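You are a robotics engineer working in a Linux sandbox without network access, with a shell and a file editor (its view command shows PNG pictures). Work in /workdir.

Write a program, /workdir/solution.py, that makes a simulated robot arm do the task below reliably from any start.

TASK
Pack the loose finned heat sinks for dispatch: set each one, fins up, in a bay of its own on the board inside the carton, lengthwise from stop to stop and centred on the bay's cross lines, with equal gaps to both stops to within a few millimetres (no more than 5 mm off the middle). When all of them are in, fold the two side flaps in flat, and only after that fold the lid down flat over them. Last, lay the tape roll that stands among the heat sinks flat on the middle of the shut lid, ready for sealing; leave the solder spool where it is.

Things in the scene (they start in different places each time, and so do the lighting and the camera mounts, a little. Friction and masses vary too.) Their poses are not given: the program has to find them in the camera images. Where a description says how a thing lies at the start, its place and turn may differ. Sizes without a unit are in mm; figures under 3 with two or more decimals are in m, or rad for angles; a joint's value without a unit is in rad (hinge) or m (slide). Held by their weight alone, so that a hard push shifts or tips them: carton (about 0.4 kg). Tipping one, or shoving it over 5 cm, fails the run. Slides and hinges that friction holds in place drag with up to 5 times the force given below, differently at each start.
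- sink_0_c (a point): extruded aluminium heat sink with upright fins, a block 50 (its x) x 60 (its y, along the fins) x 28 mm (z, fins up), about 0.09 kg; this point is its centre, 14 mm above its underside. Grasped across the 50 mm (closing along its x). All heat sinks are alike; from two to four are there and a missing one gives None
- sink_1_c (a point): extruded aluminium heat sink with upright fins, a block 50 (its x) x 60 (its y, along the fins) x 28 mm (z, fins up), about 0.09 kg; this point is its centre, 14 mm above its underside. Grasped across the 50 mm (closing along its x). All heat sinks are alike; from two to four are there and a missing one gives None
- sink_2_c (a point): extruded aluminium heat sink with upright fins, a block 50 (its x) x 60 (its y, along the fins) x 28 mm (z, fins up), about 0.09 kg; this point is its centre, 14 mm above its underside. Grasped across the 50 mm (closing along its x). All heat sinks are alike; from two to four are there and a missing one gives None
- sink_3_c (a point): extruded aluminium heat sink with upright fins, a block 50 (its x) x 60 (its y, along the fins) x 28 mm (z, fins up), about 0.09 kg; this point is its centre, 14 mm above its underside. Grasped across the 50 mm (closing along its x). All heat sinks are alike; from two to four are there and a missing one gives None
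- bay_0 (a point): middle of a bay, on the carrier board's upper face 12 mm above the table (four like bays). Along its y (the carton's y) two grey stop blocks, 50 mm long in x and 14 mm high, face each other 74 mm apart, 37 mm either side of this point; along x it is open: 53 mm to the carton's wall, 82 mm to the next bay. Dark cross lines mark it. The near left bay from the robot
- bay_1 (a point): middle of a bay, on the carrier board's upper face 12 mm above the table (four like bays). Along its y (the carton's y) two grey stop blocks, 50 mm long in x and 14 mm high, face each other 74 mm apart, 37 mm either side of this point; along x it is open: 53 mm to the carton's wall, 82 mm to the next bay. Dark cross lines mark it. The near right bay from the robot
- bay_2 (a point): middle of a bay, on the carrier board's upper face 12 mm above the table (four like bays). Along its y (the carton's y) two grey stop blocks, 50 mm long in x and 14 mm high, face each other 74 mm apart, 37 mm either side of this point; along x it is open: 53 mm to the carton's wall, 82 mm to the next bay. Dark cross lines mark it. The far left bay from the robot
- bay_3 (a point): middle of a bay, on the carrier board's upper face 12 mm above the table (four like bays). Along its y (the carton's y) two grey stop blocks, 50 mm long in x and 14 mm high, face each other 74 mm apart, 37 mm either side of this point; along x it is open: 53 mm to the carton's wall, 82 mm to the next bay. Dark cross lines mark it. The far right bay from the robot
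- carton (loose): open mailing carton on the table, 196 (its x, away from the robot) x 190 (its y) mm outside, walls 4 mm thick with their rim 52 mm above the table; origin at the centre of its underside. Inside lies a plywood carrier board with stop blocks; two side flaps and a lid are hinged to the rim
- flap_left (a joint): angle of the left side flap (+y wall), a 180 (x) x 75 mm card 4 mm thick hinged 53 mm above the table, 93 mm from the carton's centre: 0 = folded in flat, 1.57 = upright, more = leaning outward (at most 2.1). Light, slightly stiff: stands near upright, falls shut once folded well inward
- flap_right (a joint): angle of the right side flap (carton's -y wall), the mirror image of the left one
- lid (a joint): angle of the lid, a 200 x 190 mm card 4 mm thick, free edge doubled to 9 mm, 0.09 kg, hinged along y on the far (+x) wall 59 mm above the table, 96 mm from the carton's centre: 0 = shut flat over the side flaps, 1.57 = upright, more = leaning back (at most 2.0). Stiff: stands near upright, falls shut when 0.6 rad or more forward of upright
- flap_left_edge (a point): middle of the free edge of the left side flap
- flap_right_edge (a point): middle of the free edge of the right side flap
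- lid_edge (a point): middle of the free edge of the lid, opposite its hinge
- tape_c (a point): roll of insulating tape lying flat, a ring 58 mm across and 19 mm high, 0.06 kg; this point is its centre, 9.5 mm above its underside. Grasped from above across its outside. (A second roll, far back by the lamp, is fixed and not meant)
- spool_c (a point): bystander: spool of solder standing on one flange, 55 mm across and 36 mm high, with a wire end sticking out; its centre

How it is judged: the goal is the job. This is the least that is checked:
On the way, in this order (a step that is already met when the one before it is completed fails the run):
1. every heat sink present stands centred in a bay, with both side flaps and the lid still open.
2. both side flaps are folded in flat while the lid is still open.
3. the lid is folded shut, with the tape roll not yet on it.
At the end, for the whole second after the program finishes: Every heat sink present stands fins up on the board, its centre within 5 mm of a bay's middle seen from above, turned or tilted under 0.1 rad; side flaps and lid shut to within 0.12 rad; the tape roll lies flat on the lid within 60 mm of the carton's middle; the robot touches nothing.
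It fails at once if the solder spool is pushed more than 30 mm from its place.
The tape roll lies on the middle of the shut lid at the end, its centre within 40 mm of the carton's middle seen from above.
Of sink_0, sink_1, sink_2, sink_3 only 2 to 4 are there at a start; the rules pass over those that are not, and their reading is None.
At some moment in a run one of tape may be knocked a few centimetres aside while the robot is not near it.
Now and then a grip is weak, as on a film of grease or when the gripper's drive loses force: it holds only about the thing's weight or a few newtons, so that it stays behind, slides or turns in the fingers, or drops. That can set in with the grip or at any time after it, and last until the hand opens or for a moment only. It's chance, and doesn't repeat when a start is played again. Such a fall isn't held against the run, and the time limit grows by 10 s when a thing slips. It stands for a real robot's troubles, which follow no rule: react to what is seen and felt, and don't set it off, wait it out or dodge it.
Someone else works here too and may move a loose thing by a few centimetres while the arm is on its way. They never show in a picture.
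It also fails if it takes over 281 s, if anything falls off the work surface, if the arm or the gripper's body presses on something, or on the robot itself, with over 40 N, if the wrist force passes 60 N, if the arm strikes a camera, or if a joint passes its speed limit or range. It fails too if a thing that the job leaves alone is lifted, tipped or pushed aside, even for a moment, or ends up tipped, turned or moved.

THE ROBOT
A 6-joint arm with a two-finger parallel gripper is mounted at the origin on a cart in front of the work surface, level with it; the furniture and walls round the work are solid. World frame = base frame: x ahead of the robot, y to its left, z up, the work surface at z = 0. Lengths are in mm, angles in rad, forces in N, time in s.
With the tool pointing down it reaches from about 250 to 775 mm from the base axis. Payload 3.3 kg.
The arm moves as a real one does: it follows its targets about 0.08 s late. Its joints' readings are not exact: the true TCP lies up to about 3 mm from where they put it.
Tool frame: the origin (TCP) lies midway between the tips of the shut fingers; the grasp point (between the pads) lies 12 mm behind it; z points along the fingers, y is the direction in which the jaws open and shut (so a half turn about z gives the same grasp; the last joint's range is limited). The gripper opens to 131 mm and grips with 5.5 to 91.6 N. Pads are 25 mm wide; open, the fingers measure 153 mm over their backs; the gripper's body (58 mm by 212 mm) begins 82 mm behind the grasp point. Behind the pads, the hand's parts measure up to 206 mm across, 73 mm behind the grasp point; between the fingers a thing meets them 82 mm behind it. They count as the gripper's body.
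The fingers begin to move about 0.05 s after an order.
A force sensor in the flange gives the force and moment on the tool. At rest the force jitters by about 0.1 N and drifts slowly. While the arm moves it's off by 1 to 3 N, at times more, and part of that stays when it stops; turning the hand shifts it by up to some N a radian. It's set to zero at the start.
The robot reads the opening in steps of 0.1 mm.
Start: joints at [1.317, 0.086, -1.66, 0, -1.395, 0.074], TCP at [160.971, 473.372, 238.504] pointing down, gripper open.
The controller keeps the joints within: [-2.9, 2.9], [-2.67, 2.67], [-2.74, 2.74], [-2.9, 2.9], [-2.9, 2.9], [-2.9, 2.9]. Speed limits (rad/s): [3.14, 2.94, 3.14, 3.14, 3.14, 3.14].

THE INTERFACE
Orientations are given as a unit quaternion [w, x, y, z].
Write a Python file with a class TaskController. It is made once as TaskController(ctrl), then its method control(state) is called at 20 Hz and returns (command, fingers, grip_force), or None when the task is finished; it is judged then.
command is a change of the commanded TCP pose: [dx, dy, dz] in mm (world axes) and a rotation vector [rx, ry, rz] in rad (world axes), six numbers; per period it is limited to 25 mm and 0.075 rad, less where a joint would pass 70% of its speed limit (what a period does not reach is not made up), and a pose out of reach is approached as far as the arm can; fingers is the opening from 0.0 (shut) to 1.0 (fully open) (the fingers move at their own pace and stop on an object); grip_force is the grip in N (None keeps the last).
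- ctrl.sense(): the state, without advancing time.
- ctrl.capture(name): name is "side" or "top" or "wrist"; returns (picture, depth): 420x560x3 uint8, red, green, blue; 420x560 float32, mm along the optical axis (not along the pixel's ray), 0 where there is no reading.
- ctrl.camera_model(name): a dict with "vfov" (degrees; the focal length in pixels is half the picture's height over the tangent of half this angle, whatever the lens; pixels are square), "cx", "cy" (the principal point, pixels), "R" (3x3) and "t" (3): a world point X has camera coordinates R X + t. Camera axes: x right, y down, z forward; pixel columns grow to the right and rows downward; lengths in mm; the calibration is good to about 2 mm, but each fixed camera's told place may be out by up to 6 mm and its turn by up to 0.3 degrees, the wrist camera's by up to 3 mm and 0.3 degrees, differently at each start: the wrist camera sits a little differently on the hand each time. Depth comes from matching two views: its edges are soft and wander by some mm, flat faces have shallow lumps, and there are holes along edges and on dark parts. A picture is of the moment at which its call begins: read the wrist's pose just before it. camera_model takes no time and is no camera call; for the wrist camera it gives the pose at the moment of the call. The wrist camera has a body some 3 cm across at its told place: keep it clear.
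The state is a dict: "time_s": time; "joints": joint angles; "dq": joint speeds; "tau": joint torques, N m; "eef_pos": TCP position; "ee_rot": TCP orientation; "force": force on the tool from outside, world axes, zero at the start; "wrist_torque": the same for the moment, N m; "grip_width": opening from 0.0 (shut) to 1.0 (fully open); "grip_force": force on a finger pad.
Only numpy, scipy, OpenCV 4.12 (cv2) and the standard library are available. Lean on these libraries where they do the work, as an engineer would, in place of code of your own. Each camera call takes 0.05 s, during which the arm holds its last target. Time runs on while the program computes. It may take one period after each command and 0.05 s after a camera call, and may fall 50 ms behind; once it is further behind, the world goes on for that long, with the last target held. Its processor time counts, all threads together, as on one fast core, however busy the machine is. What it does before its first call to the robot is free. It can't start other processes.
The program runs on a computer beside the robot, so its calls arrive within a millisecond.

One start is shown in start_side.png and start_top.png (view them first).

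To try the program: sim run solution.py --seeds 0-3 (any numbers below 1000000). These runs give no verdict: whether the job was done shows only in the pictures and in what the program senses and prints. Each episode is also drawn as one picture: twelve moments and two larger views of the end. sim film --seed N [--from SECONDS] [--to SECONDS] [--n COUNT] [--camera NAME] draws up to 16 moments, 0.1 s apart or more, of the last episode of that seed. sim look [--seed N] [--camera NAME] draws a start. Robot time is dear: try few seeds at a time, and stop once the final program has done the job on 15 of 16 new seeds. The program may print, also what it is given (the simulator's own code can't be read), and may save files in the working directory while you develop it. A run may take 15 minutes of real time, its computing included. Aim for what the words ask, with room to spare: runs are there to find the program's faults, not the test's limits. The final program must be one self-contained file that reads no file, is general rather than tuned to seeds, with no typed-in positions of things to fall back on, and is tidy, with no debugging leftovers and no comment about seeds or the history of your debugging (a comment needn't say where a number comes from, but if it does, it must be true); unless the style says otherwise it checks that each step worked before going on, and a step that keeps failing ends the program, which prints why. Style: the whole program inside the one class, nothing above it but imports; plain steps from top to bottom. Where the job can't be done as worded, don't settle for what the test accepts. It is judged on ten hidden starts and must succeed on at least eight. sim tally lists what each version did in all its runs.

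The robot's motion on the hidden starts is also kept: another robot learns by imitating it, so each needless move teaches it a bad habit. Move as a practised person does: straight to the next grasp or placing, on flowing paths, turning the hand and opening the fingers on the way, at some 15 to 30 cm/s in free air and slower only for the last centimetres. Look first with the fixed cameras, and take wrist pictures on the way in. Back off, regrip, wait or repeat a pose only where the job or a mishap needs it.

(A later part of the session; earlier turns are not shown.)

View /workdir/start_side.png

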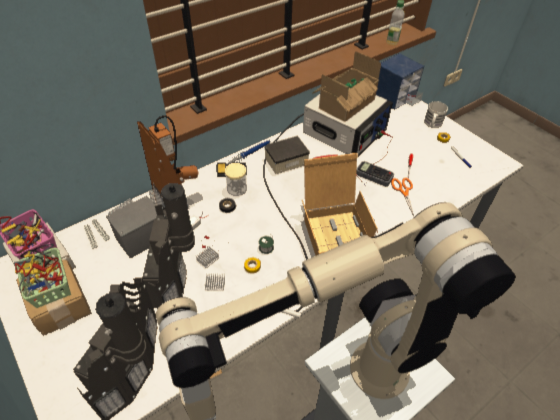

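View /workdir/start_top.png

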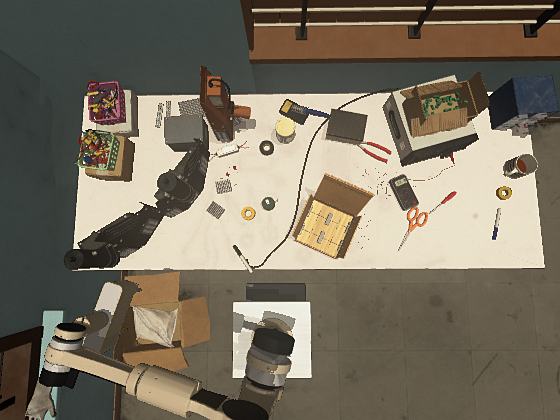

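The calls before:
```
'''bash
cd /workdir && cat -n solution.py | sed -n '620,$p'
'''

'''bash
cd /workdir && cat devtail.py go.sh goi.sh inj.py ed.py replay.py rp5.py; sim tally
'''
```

```text
   620	            if until():
   621	                return
   622	            self.goal = start + (pose - start) * step / count
   623	            yield from self.wait(1)
   624	
   625	    def follow(self, route, until=lambda: False):
   626	        for pose in route:
   627	            yield from self.move(pose, until=until)
   628	
   629	    def wait(self, periods):
   630	        """Keep the goal where it is while the hand catches up."""
   631	        for _ in range(periods):
   632	            yield from self.tick()
   633	            if self.contact_force() > 8:
   634	                yield from self.stop_on_contact()
   635	
   636	    def settle(self):
   637	        yield from self.wait(len(self.BLEND))
   638	
   639	    def lower(self, near, pose, speed=MEDIUM):
   640	        """Come down to a pose, slowly and feeling for contact over the last stretch."""
   641	        yield from self.move(near, speed)
   642	        self.rest_force = self.state["force"][2]
   643	        try:
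   644	            yield from self.move(pose, self.SLOW)
   645	            yield from self.settle()
   646	        except self.Mishap:
   647	            touched_down = self.held_width and self.goal[2] - pose[2] < 12
   648	            if not touched_down:
   649	                raise
   650	        finally:
   651	            self.rest_force = None
   652	
   653	    def stop_on_contact(self):
   654	        self.goal = np.r_[self.state["eef_pos"] + np.array([0, 0, 1.0]), self.targets[-1][3:]]
   655	        self.trail.extend([self.goal] * len(self.BLEND))
   656	        yield from self.tick()
   657	        raise self.Mishap("the hand met something on its way down")
   658	
   659	    def contact_force(self):
   660	        return 0.0 if self.rest_force is None else self.state["force"][2] - self.rest_force
   661	
   662	    def jaw_width(self):
   663	        return self.state["grip_width"] * self.FULL_OPENING
   664	
   665	    def close_on(self, width, name):
   666	        self.opening = 0.0
   667	        for step in range(20):
   668	            before = self.jaw_width()
   669	            yield from self.tick()
   670	            if step > 2 and before - self.jaw_width() < 0.3:
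   671	                break
   672	        if abs(self.jaw_width() - width) > 5:
   673	            found = self.jaw_width()
   674	            self.opening = max(width, found) + self.JAW_PLAY
   675	            yield from self.settle()
   676	            raise self.Mishap(f"the fingers shut to {found:.0f} mm on the {name}")
   677	        self.held_width = width
   678	
   679	    def release(self):
   680	        self.opening, self.held_width = self.held_width + self.JAW_PLAY, None
   681	        for _ in range(12):
   682	            yield from self.tick()
   683	            if self.jaw_width() > self.opening - 5:
   684	                return
   685	        raise self.Failure("the fingers do not open")
   686	
   687	    # ------------------------------------------------------------------ geometry
   688	
   689	    @staticmethod
   690	    def direction(angle):
   691	        return np.array([np.cos(angle), np.sin(angle)])
   692	
   693	    @staticmethod
   694	    def rotation(pose):
   695	        return Rotation.from_euler("ZXY", np.asarray(pose)[..., 3:] * [1, 1, -1] + [0, np.pi, 0])
   696	
   697	    @staticmethod
   698	    def hand_rotation(state):
   699	        return Rotation.from_quat(state["ee_rot"], scalar_first=True)
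   700	
   701	    def duration(self, change, speed=FAST):
   702	        return max(np.linalg.norm(change[:3]) / speed, np.linalg.norm(change[3:]) / self.TURN_RATE)
   703	
   704	    def distance(self, pose):
   705	        return np.linalg.norm(pose[:3] - self.goal[:3])
   706	
   707	    @staticmethod
   708	    def near(pose, other, distance):
   709	        return np.linalg.norm((pose - other)[:3]) < distance and abs(pose - other)[3:].max() < 0.15
   710	
   711	    def above(self, pose, distance):
   712	        """The pose drawn back along the fingers."""
   713	        return pose + [*self.rotation(pose).apply([0, 0, -distance]), 0, 0, 0]
   714	
   715	    def at_height(self, height, pose=None):
   716	        pose = self.goal if pose is None else pose
   717	        return np.r_[pose[:2], height, pose[3:]]
   718	
   719	    def to_carton(self, points):
   720	        """The carton-frame x and y of world points, as the two rows of the result."""
   721	        points = np.asarray(points)
   722	        c, s = self.direction(self.carton[2]).tolist()
   723	        x, y = points[..., 0] - float(self.carton[0]), points[..., 1] - float(self.carton[1])
   724	        return np.array([c * x + s * y, c * y - s * x])
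   725	
   726	    def from_carton(self, points):
   727	        turned = Rotation.from_euler("z", self.carton[2]).apply(points)
   728	        return turned + [*self.carton[:2], self.carton_level]
   729	
   730	    def packing_yaw(self):
   731	        """Jaws along the carton's x, with the camera to the right, where it sees the bays early."""
   732	        return self.carton[2] - np.pi / 2
   733	
   734	    def carton_pose(self, point):
   735	        return np.array([*self.from_carton(point), self.packing_yaw(), 0, 0])
   736	
   737	    def over_carton(self, point):
   738	        return abs(self.to_carton(point)).max() < 100
   739	
   740	    def lid_shut(self):
   741	        return self.angles["lid"] < 0.09
   742	
   743	    @staticmethod
   744	    def thing(name, position, yaw=0.0, seen_close=False):
   745	        """A loose thing; its position is the middle of its underside."""
   746	        return SimpleNamespace(name=name, position=np.array(position, float), yaw=yaw, bay=None,
   747	                               seen_close=seen_close)
   748	
   749	    # ------------------------------------------------------------------ pictures
   750	
   751	    def picture(self, camera, frames=1):
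   752	        """Colours and world points of a picture; points without a sound reading are NaN.
   753	
   754	        A wrist picture also has its points in the hand's frame, and only there the hand itself.
   755	        """
   756	        model, state = self.ctrl.camera_model(camera), self.ctrl.sense()
   757	        colours, depths = zip(*[self.ctrl.capture(camera) for _ in range(frames)])
   758	        depths = np.array([cv2.medianBlur(depth, 3) for depth in depths])
   759	        depth = depths.mean(axis=0)
   760	        steps = cv2.morphologyEx(depth, cv2.MORPH_GRADIENT, np.ones((3, 3)))
   761	        depth[(depths.min(axis=0) == 0) | (steps > (25 if camera == "wrist" else 60))] = np.nan
   762	
   763	        rows, columns = depth.shape
   764	        focal = rows / 2 / np.tan(np.radians(model["vfov"]) / 2)
   765	        right = ((np.arange(columns) - model["cx"]) / focal).astype(np.float32)
   766	        down = ((np.arange(rows) - model["cy"]) / focal).astype(np.float32)[:, None]
   767	        rays = cv2.merge([right * depth, down * depth, depth])
   768	        frame, origin = np.array(model["R"]), -np.array(model["t"]) @ model["R"]
   769	        view = SimpleNamespace(colour=colours[0], frame=frame, origin=origin, focal=focal,
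   770	                               centre=(model["cx"], model["cy"]), hand=np.array(state["eef_pos"]))
   771	        if camera == "wrist":
   772	            view.hand_frame = self.hand_rotation(state).as_matrix()
   773	            view.origin = origin - self.camera_offset * view.hand_frame[:, 1]
   774	            to_hand = view.hand_frame.T @ np.c_[frame.T, view.origin - view.hand]
   775	            x, _, z = view.in_hand = cv2.split(cv2.transform(rays, to_hand))
   776	            own = (abs(x) < 36) & (z < (18 if self.held_width else 3))
   777	            view.hidden = cv2.dilate(own.astype(np.uint8), np.ones((7, 7))) > 0
   778	            view.hidden[[0, 1, -2, -1]] = view.hidden[:, [0, 1, -2, -1]] = True
   779	            rays[..., 2][view.hidden] = np.nan
   780	        view.points = cv2.transform(rays, np.c_[frame.T, view.origin])
   781	        return view
   782	
   783	    @staticmethod
   784	    def project(view, points):
   785	        """The pixels (column, row) at which world points appear."""
   786	        seen = (points - view.origin) @ view.frame.T
   787	        return (seen[..., :2] / seen[..., 2:] * view.focal + view.centre).astype(np.float32)
   788	
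   789	    @staticmethod
   790	    def is_yellow(colour):
   791	        red, green, blue = np.moveaxis(colour, -1, 0).astype(np.float32)
   792	        return (blue < 0.65 * green) & (green > 0.62 * red) & (green < 1.1 * red)
   793	
   794	    @staticmethod
   795	    def is_card(colour):
   796	        red, green, blue = np.moveaxis(colour, -1, 0).astype(np.float32)
   797	        return (red > 1.3 * blue + 6) & (red > 1.1 * green) & (red < 2.2 * green)
   798	
   799	    @staticmethod
   800	    def is_dark(colour):
   801	        """Black or dark green, as the solder spool is."""
   802	        red, green, _ = np.moveaxis(colour, -1, 0).astype(np.float32)
   803	        return (green < 36) | (red < 0.83 * green)
   804	
   805	    def is_metal(self, colour):
   806	        return ~self.is_dark(colour) & (colour[..., 2] > 0.7 * colour[..., 1])
   807	
   808	    @staticmethod
   809	    def thin_out(points, spacing):
   810	        """Keep the highest point of each cell."""
   811	        points = points[np.argsort(-points[:, 2])]
   812	        cells = np.floor(points / [spacing, spacing, 60]) @ [1e6, 1e3, 1]
   813	        return points[np.unique(cells, return_index=True)[1]]
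   814	
   815	    @staticmethod
   816	    def thin_dark_lines(colour, size):
   817	        """How much darker each pixel is than its background, and that background, in log brightness."""
   818	        grey = np.log(cv2.cvtColor(colour, cv2.COLOR_RGB2GRAY) + np.float32(1))
   819	        background = cv2.morphologyEx(grey, cv2.MORPH_CLOSE, np.ones((size, size)))
   820	        return background - grey, background
   821	
   822	    @staticmethod
   823	    def blobs(mask, least):
   824	        """The pixel indices of each connected patch of at least so many pixels."""
   825	        _, labels, stats, _ = cv2.connectedComponentsWithStats(mask.astype(np.uint8))
   826	        for label, (left, top, width, height, area) in enumerate(stats):
   827	            if label and area >= least:
   828	                rows, columns = np.nonzero(labels[top:top + height, left:left + width] == label)
   829	                yield rows + top, columns + left
   830	
   831	    @staticmethod
   832	    def fit_rectangle(points):
   833	        """Centre, heading of the long side, length and width of a patch seen from above."""
   834	        heading = np.radians(cv2.minAreaRect(points[:, :2].astype(np.float32))[2])
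   835	        c, s = np.cos(heading), np.sin(heading)
   836	        axes = np.array([[c, s], [-s, c]])
   837	        low, high = np.percentile(points[:, :2] @ axes.T, [1, 99], axis=0)
   838	        size = high - low
   839	        return (low + high) / 2 @ axes, heading + np.pi / 2 * (size[1] > size[0]), size.max(), size.min()
   840	
   841	    # ------------------------------------------------------------------ the top camera
   842	
   843	    def top_view(self, frames=3):
   844	        """The top camera's picture, levelled on the table, without the robot's own arm."""
   845	        view = self.picture("top", frames)
   846	        points = view.points
   847	        sample = points[::4, ::4].reshape(-1, 3)
   848	        sample = sample[(abs(sample[:, 2]) < 15) & (np.hypot(*sample[:, :2].T) < self.REACH + 100)]
   849	        design, flat = np.c_[sample[:, :2], np.ones(len(sample))], slice(None)
   850	        for _ in range(3):
   851	            plane = np.linalg.lstsq(design[flat], sample[flat, 2], rcond=None)[0]
   852	            flat = abs(design @ plane - sample[:, 2]) < 5
   853	        x, y, z = cv2.split(points)
   854	        points[..., 2] -= plane[0] * x + plane[1] * y + plane[2]
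   855	
   856	        hand_x, hand_y, hand_z = view.hand.tolist()
   857	        share = np.clip((x * hand_x + y * hand_y) / (hand_x ** 2 + hand_y ** 2), -1, 1)
   858	        beside_arm = cv2.magnitude(x - share * hand_x, y - share * hand_y)
   859	        view.radius = cv2.magnitude(x, y)
   860	        points[((beside_arm < 135) & (z > hand_z - 15)) | (view.radius < 230)] = np.nan
   861	        view.in_reach = view.radius < self.REACH
   862	        return view
   863	
   864	    def locate_carton(self, view):
   865	        """The carton's pose follows from its lid: a standing sheet of card with the board before it."""
   866	        _, hinge, hinge_height, _, _ = self.CARDS["lid"]
   867	        card, height = self.is_card(view.colour) & view.in_reach, view.points[..., 2]
   868	        wood = (self.is_yellow(view.colour) | card) & view.in_reach & (abs(height - self.BOARD_TOP) < 9)
   869	        candidates = []
   870	        for patch in self.blobs(card & (height > 135) & (height < 240), 80):
   871	            sheet = view.points[patch].astype(float)
   872	            middle = sheet.mean(axis=0)
   873	            normal = np.linalg.svd(sheet - middle, full_matrices=False)[2][2]
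   874	            normal *= np.sign(normal[:2] @ middle[:2])
   875	            yaw, lean = np.arctan2(normal[1], normal[0]), -np.arcsin(normal[2])
   876	            back = hinge - 2 + (middle[2] - hinge_height) * np.tan(lean)
   877	            self.carton = np.array([*middle[:2] - back * self.direction(yaw), yaw])
   878	            board_pixels = np.sum(abs(self.to_carton(view.points[wood])).max(axis=0) < 90)
   879	            candidates.append((board_pixels, self.carton, lean))
   880	        board_pixels, self.carton, lean = max(candidates, key=lambda entry: entry[0], default=(0, None, 0))
   881	        if board_pixels < 300:
   882	            raise self.Failure("the open carton is not to be seen")
   883	        self.carton_level, self.carton_seen_close, self.carton_exact = 0.0, False, False
   884	        # A flap seen edge on is taken to lean out as far as it can, until the wrist camera sees it.
   885	        self.angles = {"left flap": 2.1, "right flap": 2.1, "lid": np.pi / 2 + lean}
   886	        self.measure_cards(view, ("left flap", "right flap"), stride=1)
   887	
   888	    def locate_shut_carton(self, view):
   889	        """Follow the shut carton, should it have been moved."""
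   890	        top = self.is_card(view.colour) & (abs(view.points[..., 2] - self.LID_TOP) < 15)
   891	        for patch in self.blobs(top & view.in_reach, 1000):
   892	            centre, _, length, width = self.fit_rectangle(view.points[patch])
   893	            if 175 < width and length < 215 and np.hypot(*self.to_carton(centre)) > 16:
   894	                self.carton[:2] = centre
   895	
   896	    def map_bench(self, view):
   897	        """Note what stands taller than a heat sink, the carton aside, and where the table is bare."""
< truncated lines 279-378 >
   998	        inner = np.where((x < 89) & (y < 86), np.where(stop, self.STOP_TOP, self.BOARD_TOP), np.nan)
   999	        return np.where((x < 105) & (y < 102), inner, 0.0)
  1000	
  1001	    def look(self):
  1002	        """Update what the wrist camera shows whole, and return those things."""
  1003	        view = self.picture("wrist")
  1004	        if self.over_carton(view.hand) and not self.lid_shut():
  1005	            self.refine_carton(view)
  1006	        points = view.points
  1007	        height = points[..., 2] - self.floor(points)
  1008	        ground = height[::4, ::4][abs(height[::4, ::4]) < 8]
  1009	        level = np.median(ground) if ground.size else 0.0
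  1010	        height -= level
  1011	        raised = (height > 8) & (height < 62)
  1012	        cut_off = cv2.dilate(view.hidden.astype(np.uint8), np.ones((5, 5))) > 0
  1013	
  1014	        def whole_patches(colour_test):
  1015	            mask = np.zeros(raised.shape, np.uint8)
  1016	            mask[raised] = colour_test(view.colour[raised])
  1017	            filled = cv2.morphologyEx(cv2.medianBlur(mask, 3), cv2.MORPH_CLOSE, np.ones((7, 7)))
  1018	            for pixels in self.blobs(cv2.morphologyEx(filled, cv2.MORPH_OPEN, np.ones((7, 7))), 450):
  1019	                if cut_off[pixels].sum() < 25:
  1020	                    patch = points[pixels][mask[pixels] > 0]
  1021	                    yield patch, *self.fit_rectangle(patch[patch[:, 2] > np.percentile(patch[:, 2], 30)])
  1022	
  1023	        seen = []
  1024	        for patch, centre, _, length, width in whole_patches(self.is_yellow):
  1025	            if 48 < width and length < 66:
  1026	                self.tape = self.tape or self.thing("tape roll", [*centre, 0])
  1027	                base = np.percentile(patch[:, 2], 70) - self.TAPE_HEIGHT
  1028	                seen.append(self.update(self.tape, [*centre, max(base, level)], 0.0))
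  1029	        for patch, centre, yaw, length, width in whole_patches(self.is_metal):
  1030	            middle = patch[np.hypot(*(patch[:, :2] - centre).T) < 22, 2]
  1031	            in_carton = self.over_carton(centre)
  1032	            if (54 < length < 71 and 44 < width < 57 and length - width > 4 and self.finned(middle, patch)
  1033	                    and (self.over_carton(view.hand) or not in_carton)):
  1034	                base = max(self.BOARD_TOP * in_carton + level, np.percentile(middle, 95) - self.SINK_HEIGHT)
  1035	                if in_carton:
  1036	                    axes = Rotation.from_euler("z", yaw).as_matrix().T[:2]
  1037	                    top = np.array([*centre, base + self.SINK_HEIGHT])
  1038	                    centre = centre + self.fin_offsets(view, top, *axes) @ axes[:, :2]
  1039	                seen.append(self.update(self.track(centre, seen), [*centre, base], yaw))
  1040	        self.note_low_points(view, height)
  1041	        return seen
  1042	
  1043	    def note_low_points(self, view, height):
  1044	        """Replace the low obstacles within this picture by what it shows."""
  1045	        columns, rows = np.rint(self.project(view, self.low_points)).astype(int).T
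  1046	        last_row, last_column = np.subtract(view.hidden.shape, 1)
  1047	        unseen = view.hidden[np.clip(rows, 0, last_row), np.clip(columns, 0, last_column)]
  1048	        raised = cv2.erode(((height > 6) & (height < 62)).astype(np.uint8), np.ones((3, 3)))
  1049	        points = view.points[::2, ::2][raised[::2, ::2] > 0]
  1050	        self.low_points = np.vstack([self.low_points[unseen], self.thin_out(points, 6)])
  1051	
  1052	    @staticmethod
  1053	    def finned(middle, patch):
  1054	        """Whether a patch is filled and ribbed in its middle."""
  1055	        return len(middle) > 0.35 * len(patch) and np.subtract(*np.percentile(middle, [90, 10])) > 3
  1056	
  1057	    def in_view(self, point, lowest=0.09):
  1058	        """Whether a wrist picture taken now would show what lies round a point, ahead of the fingers."""
  1059	        model = self.ctrl.camera_model("wrist")
  1060	        right, down, ahead = model["R"] @ point + model["t"]
  1061	        return (abs(right) + 60 < 0.75 * ahead and -0.57 * ahead + 55 < down < lowest * ahead - 45
  1062	                and ahead < 430)
  1063	
  1064	    def bay_in_view(self, bay):
  1065	        """Whether a bay shows ahead of the held heat sink, with the camera past the left flap."""
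  1066	        model = self.ctrl.camera_model("wrist")
  1067	        x, y = self.to_carton(-np.array(model["t"]) @ model["R"])
  1068	        return x < 90 and y < 80 and self.in_view(self.from_carton([*bay, self.BOARD_TOP]), lowest=-0.02)
  1069	
  1070	    def track(self, centre, taken):
  1071	        """The known heat sink that a sighting belongs to, or else a new one."""
  1072	        others = [sink for sink in self.sinks if not any(sink is thing for thing in taken)]
  1073	        sink = min(others, key=lambda sink: np.hypot(*(sink.position[:2] - centre)), default=None)
  1074	        reach = 40 if len(self.sinks) < self.sink_count else 65
  1075	        if sink is None or np.hypot(*(sink.position[:2] - centre)) > reach:
  1076	            sink = self.thing("heat sink", [*centre, 0])
  1077	            self.sinks.append(sink)
  1078	            self.sink_count = max(self.sink_count, len(self.sinks))
  1079	        return sink
  1080	
  1081	    def update(self, thing, position, yaw):
  1082	        if thing.bay and np.linalg.norm(position - thing.position) < 3.5 and abs(np.sin(yaw - thing.yaw)) < 0.06:
  1083	            return thing
  1084	        thing.position, thing.yaw = np.array(position, float), yaw
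  1085	        thing.seen_close = True
  1086	        if thing is not self.tape:
  1087	            square = abs(np.sin(yaw - self.packing_yaw())) < 0.075
  1088	            flat = position[2] < self.BOARD_TOP + self.carton_level + 4
  1089	            thing.bay = next((bay for bay in self.FAR_BAYS + self.NEAR_BAYS if square and flat
  1090	                              and np.hypot(*(self.to_carton(position) - bay)) < 3.7), None)
  1091	        return thing
  1092	
  1093	    def refine_carton(self, view):
  1094	        """Fit the carton's pose to the bays' cross lines, if enough of them shows."""
  1095	        local = self.to_carton(view.points)
  1096	        height = view.points[..., 2]
  1097	        nearby = abs(local).max(axis=0) < 140
  1098	        board = cv2.erode((nearby & (abs(height - self.BOARD_TOP) < 6)).astype(np.uint8), np.ones((5, 5))) > 0
  1099	        darkness, background = self.thin_dark_lines(view.colour, 5)
  1100	        shadow_edge = cv2.morphologyEx(background, cv2.MORPH_GRADIENT, np.ones((5, 5))) > 0.3
  1101	        lines = board & (darkness > 0.15) & ~shadow_edge
  1102	        walls = nearby & (abs(height - self.RIM + 5) < 4)
  1103	        if lines.sum() < 50:
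  1104	            return
  1105	        line_points = local[:, lines].T
  1106	        turn, shift = self.match_plan(local[:, ::2, ::2][:, board[::2, ::2]].T, line_points, local[:, walls].T)
  1107	
  1108	        # Least squares on the line pixels' distances from their lines.
  1109	        for gate in (4.0, 2.5, 1.8):
  1110	            c, s = self.direction(turn)
  1111	            turned = line_points @ np.array([[c, -s], [s, c]])
  1112	            off = turned - shift - np.sign(turned - shift) * np.abs(self.FAR_BAYS[0])
  1113	            lengthwise = (abs(off[:, 0]) < gate) & (abs(off[:, 1]) > 4) & (abs(off[:, 1]) < 34)
  1114	            crosswise = (abs(off[:, 1]) < gate) & (abs(off[:, 0]) > 4) & (abs(off[:, 0]) < 26)
  1115	            if min(lengthwise.sum(), crosswise.sum()) < 22:
  1116	                return
  1117	            design = np.vstack([turned[lengthwise, 1:] * [0, 0, -1] + [1, 0, 0],
  1118	                                turned[crosswise, :1] * [0, 0, 1] + [0, 1, 0], [0, 0, 150]])
  1119	            distances = np.r_[off[lengthwise, 0], off[crosswise, 1], -150 * turn * self.carton_exact]
  1120	            step = np.linalg.lstsq(design, distances, rcond=None)[0]
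  1121	            shift, turn = shift + step[:2], turn + step[2]
  1122	
  1123	        # The camera's mounting errors cancel only in a picture taken with the hand turned as for
  1124	        # packing; any other picture counts only until then, or to follow a carton that has moved.
  1125	        heading = np.arctan2(view.hand_frame[1, 0], view.hand_frame[0, 0])
  1126	        exact = abs(heading - self.packing_yaw() - turn) < 0.15 and view.hand[2] < 200
  1127	        if self.carton_exact and not exact and np.hypot(*shift) < 9 and abs(turn) < 0.04:
  1128	            return
  1129	        packed = [(sink, self.to_carton(sink.position)) for sink in self.sinks if sink.bay]
  1130	        self.carton[2] += turn
  1131	        self.carton[:2] = self.from_carton([*shift, 0])[:2]
  1132	        self.carton_level = np.median(height[lines]) - self.BOARD_TOP
  1133	        self.carton_seen_close, self.carton_exact = True, exact
  1134	        for sink, place in packed:
  1135	            sink.position, sink.yaw = self.from_carton([*place, self.BOARD_TOP]), sink.yaw + turn
  1136	        self.measure_cards(view)
  1137	
  1138	    def match_plan(self, board_points, line_points, wall_points):
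  1139	        """Slide and turn a plan of the carton over what is seen; returns the best turn and shift."""
  1140	        cell, size, search = 2.0, 49, 25
  1141	        x, y = abs(np.mgrid[-size:size + 1, -size:size + 1] * cell)
  1142	        inside = np.maximum(x - 94, y - 91)
  1143	        bare = (inside < 0) & ~((abs(x - 41) < 25) & (abs(y - 45) > 37))
  1144	        crosses = ((abs(x - 41) < 2) & (abs(y - 45) < 35)) | ((abs(y - 45) < 2) & (abs(x - 41) < 26))
  1145	        layers = ((board_points, 1 * bare), (line_points, 4 * crosses), (wall_points, 3 * (inside > -3)))
  1146	        half = size + search
  1147	
  1148	        def match(points, turn, plan):
  1149	            c, s = self.direction(turn)
  1150	            cells = np.rint(points @ np.array([[c, -s], [s, c]]) / cell).astype(int) + half
  1151	            image = np.zeros((2 * half + 1, 2 * half + 1), np.float32)
  1152	            image[tuple(np.clip(cells, 0, 2 * half).T)] = 1
  1153	            return fftconvolve(image, plan.astype(np.float32), "valid")
  1154	
  1155	        turns = np.arange(-4, 5) * 0.04
  1156	        scores = np.array([sum(match(points, turn, plan) for points, plan in layers) for turn in turns])
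  1157	        best, row, column = np.unravel_index(scores.argmax(), scores.shape)
  1158	        return turns[best], (np.array([row, column]) - search) * cell
  1159	
  1160	    def measure_cards(self, view, cards=CARDS, stride=3):
  1161	        """Read the angle of each card of which enough is in view."""
  1162	        points = view.points[::stride, ::stride][self.is_card(view.colour[::stride, ::stride])]
  1163	        local = self.to_carton(points).T
  1164	        for card in cards:
  1165	            outward, hinge, hinge_height, length, _ = self.CARDS[card]
  1166	            inward, up = hinge - local @ outward, points[:, 2] - self.carton_level - hinge_height
  1167	            radius, angle = np.hypot(inward, up), np.arctan2(up, inward)
  1168	            # The lid is read along its middle, over the gap between the folded flaps.
  1169	            on_card = ((abs(local @ outward[::-1]) < (10 if card == "lid" else 65)) & (radius > 0.4 * length)
  1170	                       & (radius < 0.9 * length) & (angle > -0.12) & (angle < 2.2))
  1171	            if on_card.sum() > 30:
  1172	                face_angle = np.median(angle[on_card])
  1173	                thickness = 2 / np.median(radius[on_card])
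  1174	                self.angles[card] = face_angle + (thickness if face_angle > 1.3 else -thickness)
  1175	
  1176	    def fin_offsets(self, view, top, lengthwise, crosswise):
  1177	        """How far a heat sink lies from a guess, along and across it, by its fins' bright tips."""
  1178	        step = 0.25
  1179	        along, across = np.arange(-144, 145) * step, np.arange(-32, 32.1, 0.5)
  1180	        grid = top + along[:, None, None] * lengthwise + across[:, None] * crosswise
  1181	        grey = np.log(cv2.cvtColor(view.colour, cv2.COLOR_RGB2GRAY) + np.float32(1))
  1182	        image = cv2.blur(cv2.remap(grey, self.project(view, grid), None, cv2.INTER_LINEAR), (1, 3))
  1183	        ridges = np.tanh((2 * image - np.roll(image, 6, axis=0) - np.roll(image, -6, axis=0)) / 0.4)
  1184	
  1185	        fins = np.rint(np.arange(-4, 5) * self.FIN_PITCH / step).astype(int) + len(along) // 2
  1186	        shift = max(range(-12, 13), key=lambda shift: ridges[fins + shift][:, abs(across) < 18].sum())
  1187	        tips = ridges[fins + shift].mean(axis=0)
  1188	        slides = np.arange(-2, 2.1, 0.25)
  1189	        beyond_end = abs(across - slides[:, None]) - self.SINK_WIDTH / 2
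  1190	        ends = -beyond_end * np.exp(-beyond_end ** 2 / 4)
  1191	        return shift * step, slides[np.argmax(ends @ tips)]
  1192	
  1193	    def measure_hold(self, view, expected_pitch):
  1194	        """Where the heat sink sits between the fingers: its centre, pitch and roll in the hand's frame."""
  1195	        x, y, z = view.in_hand
  1196	        sink = (abs(y) < 19) & (abs(x) < 50) & (z > -42) & (z < 26)
  1197	        x, y, z = x[sink], y[sink], z[sink]
  1198	        if x.size < 500:
  1199	            return None
  1200	        tips = []
  1201	        for edge, side in product(np.arange(x.min() + 4, x.max() - 8, self.FIN_PITCH), (-1, 1)):
  1202	            strip = np.flatnonzero((x > edge) & (x < edge + self.FIN_PITCH) & (side * y > 4))
  1203	            if len(strip) > 30:
  1204	                tip = strip[np.argsort(z[strip])[:len(strip) // 5]]
  1205	                tips.append([x[tip].mean(), y[tip].mean(), 1, z[tip].mean()])
  1206	        if len(tips) < 8:
  1207	            return None
  1208	        tips = np.array(tips)
  1209	        *slopes, top = np.linalg.lstsq(tips[:, :3], tips[:, 3], rcond=None)[0]
  1210	        pitch, roll = np.arctan(slopes)
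  1211	        if abs(pitch - expected_pitch) < 0.08:
  1212	            pitch = expected_pitch
  1213	        if self.jaw_width() < self.SINK_WIDTH + 0.5:
  1214	            roll = 0.0
  1215	        c, s = self.direction(pitch)
  1216	        lengthwise, downward = np.array([c, 0, s]), np.array([-s, 0, c])
  1217	        # Soft depth edges leave the fins' tips about 1 mm low.
  1218	        along = np.percentile(c * x + s * z, 98) + 0.5 - self.SINK_LENGTH / 2
  1219	        top = along * lengthwise + (c * top - 1) * downward
  1220	        frame = view.hand_frame
  1221	        shift, _ = self.fin_offsets(view, view.hand + frame @ top, frame @ lengthwise, frame[:, 1])
  1222	        centre = top + shift * lengthwise + self.SINK_HEIGHT / 2 * downward
  1223	        return SimpleNamespace(centre=centre, pitch=pitch, roll=roll)
```

```text

_T=TaskController
import pickle,os,time
np.set_printoptions(precision=2,suppress=True,linewidth=200)
class _Ctl:
    def __init__(s,c,o): s.c=c; s.o=o; s.n=0
    def sense(s): return s.c.sense()
    def camera_model(s,n): s.m=s.c.camera_model(n); s.st=s.c.sense(); return s.m
    def capture(s,n):
        p,z=s.c.capture(n)
        pickle.dump({'state':s.st,n:(p,z,s.m),'model':{k:getattr(s.o,k,None) for k in('carton','carton_level','angles','camera_offset','held_width')}},open('%s/%06.2f_%s_%d.pkl'%(s.o.dir,s.st['time_s'],n,s.n),'wb')); s.n+=1
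        return p,z
class TaskController(_T):
    def __init__(s,c):
        k=0
        while True:
            try: s.dir='runs/r%03d'%k; os.makedirs(s.dir); break
            except FileExistsError: k+=1
        super().__init__(_Ctl(c,s)); s.lf=open(s.dir+'/log.txt','w',buffering=1); s.tf=open(s.dir+'/traj.txt','w',buffering=1); print(s.dir)
    def P(s,*a): print('%.2f'%s.state['time_s'],*a,file=s.lf)
    def control(s,st):
        r=super().control(st)
        print(*np.round(np.r_[st['time_s'],st['eef_pos'],s.targets[-1],0,0,0,st['force'],st['grip_width']*131,st['grip_force'],st['joints'],Rotation.from_quat(st['ee_rot'],scalar_first=True).as_quat()],3),file=s.tf)
        return r
    def survey(s):
        super().survey(); s.P('survey',s.carton,s.angles,[(k.position,round(k.yaw,2)) for k in s.sinks],s.tape.position,s.camera_offset)
    def look(s):
        r=super().look(); s.P('look',s.state['eef_pos'],[(k.name[0],k.position,round(float(k.yaw),2),k.bay,s.to_carton(k.position) if s.over_carton(k.position) else '') for k in r])
        return r
    def refine_carton(s,v):
        r=super().refine_carton(v); s.P('carton',s.carton_exact,s.carton[:2],'%.3f %.1f'%(s.carton[2],s.carton_level)); return r
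    def measure_cards(s,*a,**k):
        super().measure_cards(*a,**k); s.P('cards',np.array(list(s.angles.values())))
    def measure_hold(s,v,p):
        r=super().measure_hold(v,p); s.P('hold',r); return r
    def close_on(s,w,n):
        s.P('close',s.goal); yield from super().close_on(w,n); s.P('closed',s.jaw_width())
    def release(s):
        s.P('release',s.goal,s.state['eef_pos']-s.goal[:3],s.state['force']); yield from super().release()
    def pick(s,t):
        g=yield from super().pick(t); s.P('picked',g); return g
    def plan_route(s,*a):
        t=time.process_time(); r=super().plan_route(*a); s.P('route',r,'%.3f'%(time.process_time()-t)); return r
    def recover(s,m):
        s.P('MISHAP',m); yield from super().recover(m)
    def run(s):
        yield from super().run()
        print('n',s.sink_count,'err',[np.r_[s.to_carton(k.position)-k.bay,np.sin(k.yaw-s.packing_yaw())] if k.bay else None for k in s.sinks],'tape',s.tape and s.to_carton(s.tape.position),np.array(list(s.angles.values())))
cat solution.py devtail.py > dev.py; sim run dev.py --seeds $1
(cat solution.py devtail.py inj.py; echo "PLAN=$2"; echo "TAPE='$3'") > devi.py; sim run devi.py --seeds $1

_D=TaskController
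class TaskController(_D):
    MAX_MISHAPS=12
    plan=None
    def control(s,st):
        r=super().control(st)
        if s.plan is None:
            s.plan=list(PLAN); s.left=0; s.carry=0; s.was=False
        if r is None: return r
        if s.held_width and not s.was: s.carry+=1
        s.was=bool(s.held_width)
        p=st['eef_pos']; y=s.to_carton(p)[1]
        if s.held_width and s.plan and not s.left:
            k=s.plan[0]
            if s.held_width==58: k=TAPE; 
            if (k=='table' and p[2]>110 and y>150) or (k=='high' and p[2]>150 and y>130) or (k=='flap' and y<135) or (k=='in' and y<70) or (k=='low' and y<70 and p[2]<90):
                s.left=4; s.plan.pop(0); print('drop',k,round(st['time_s'],1),s.to_carton(p),p[2])
                if s.held_width==58: s.plan=[]
            elif k=='skip' and y<70 and p[2]<40: s.plan.pop(0)
        if s.left: s.left-=1; return r[0],(58 if s.lid_shut()==False else 64)/131,r[2]
        return r
s=open('solution.py').read()
def rep(a,b,n=1):
    global s
    assert s.count(a)>=1,a
    assert n==0 or s.count(a)==n,(a,s.count(a))
    s=s.replace(a,b)
def cut(a,b,new):
    global s
    i=s.index(a); j=s.index(b,i); s=s[:i]+new+s[j:]
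def save(): open('solution.py','w').write(s)
import sys,glob
from off import *
for r in sys.argv[1:]:
  for f in sorted(glob.glob('runs/%s/*wrist*'%r))[1:]:
    d=pickle.load(open(f,'rb'))
    if d['model']['held_width']: continue
    c=T(Fake(d)); c.__dict__.update(d['model']); c.state=d['state']; c.sinks=[];c.tape=None;c.sink_count=0;c.low_points=np.zeros((0,3))
    R=[];fr=c.fit_rectangle
    def g(p): q=fr(p); R.append(q); return q
    c.fit_rectangle=g
    S=c.look(); o=[]
    for q in R:
        m=[s for s in S if np.allclose(s.position[:2],q[0])]
        o.append('%s(%.0f,%.0f %.1fx%.1f)'%(m[0].name[0].upper() if m else '?',*q[0],q[2],q[3]))
    print(f[5:16],'z%3.0f'%d['state']['eef_pos'][2],*o)
import glob,pickle,numpy as np
from sol_dbg import TaskController as T
exec(open('rp4.py').read().split('for r in')[0].replace('from off import *','from off import Fake'))
seen=set();A=[]
for r in sorted(glob.glob('runs/*')):
    fs=sorted(glob.glob(r+'/*.pkl')); c=T(F2(fs[:4])); c.F=[];c.state=c.ctrl.sense(); c.start(); c.survey()
    k=tuple(np.round(c.tape.position/5))
    if k in seen: continue
    seen.add(k); A+=[(r,)+f for f in c.F]
    tops=[f for f in fs[4:] if 'top' in f]
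    if len(tops)>3:
        c.F=[];c.ctrl=F2(tops[:3]); c.__dict__.update(c.ctrl.q[0]['model']); c.find_sinks(c.top_view()); A+=[(r+'L',)+f for f in c.F]
for a in sorted(A,key=lambda a:a[3]):
    if a[7]>.5 and a[6]>.1: print(a[0],*['%.2f'%v for v in a[1:]])
version 1, cap.py: 8 runs, on seeds 0-7; peak wrist force 0 N, highest fall 0 mm, largest shift of a thing to be left alone 0 mm
version 2, exp.py: 1 runs, on seeds 0; peak wrist force 3 N, highest fall 0 mm, largest shift of a thing to be left alone 0 mm
version 3, dev.py: 1 runs, on seeds 1; peak wrist force 47 N, highest fall 4 mm, largest shift of a thing to be left alone 0 mm
version 4, dev.py: 3 runs, on seeds 2-4; peak wrist force 10 N, highest fall 3 mm, largest shift of a thing to be left alone 0 mm
version 5, dev.py: 3 runs, on seeds 2-3,5; peak wrist force 4 N, highest fall 3 mm, largest shift of a thing to be left alone 0 mm
version 6, dev.py: 4 runs, on seeds 2-3,6-7; peak wrist force 65 N, highest fall 3 mm, largest shift of a thing to be left alone 0 mm
version 7, dev.py: 4 runs, on seeds 2-3,7-8; peak wrist force 4 N, highest fall 3 mm, largest shift of a thing to be left alone 0 mm
version 8, devi.py: 3 runs, on seeds 9-11; peak wrist force 27 N, highest fall 70 mm, largest shift of a thing to be left alone 2 mm
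version 9, devi.py: 3 runs, on seeds 12-14; peak wrist force 62 N, highest fall 55 mm, largest shift of a thing to be left alone 1 mm
The program as it stands hasn't run.
```

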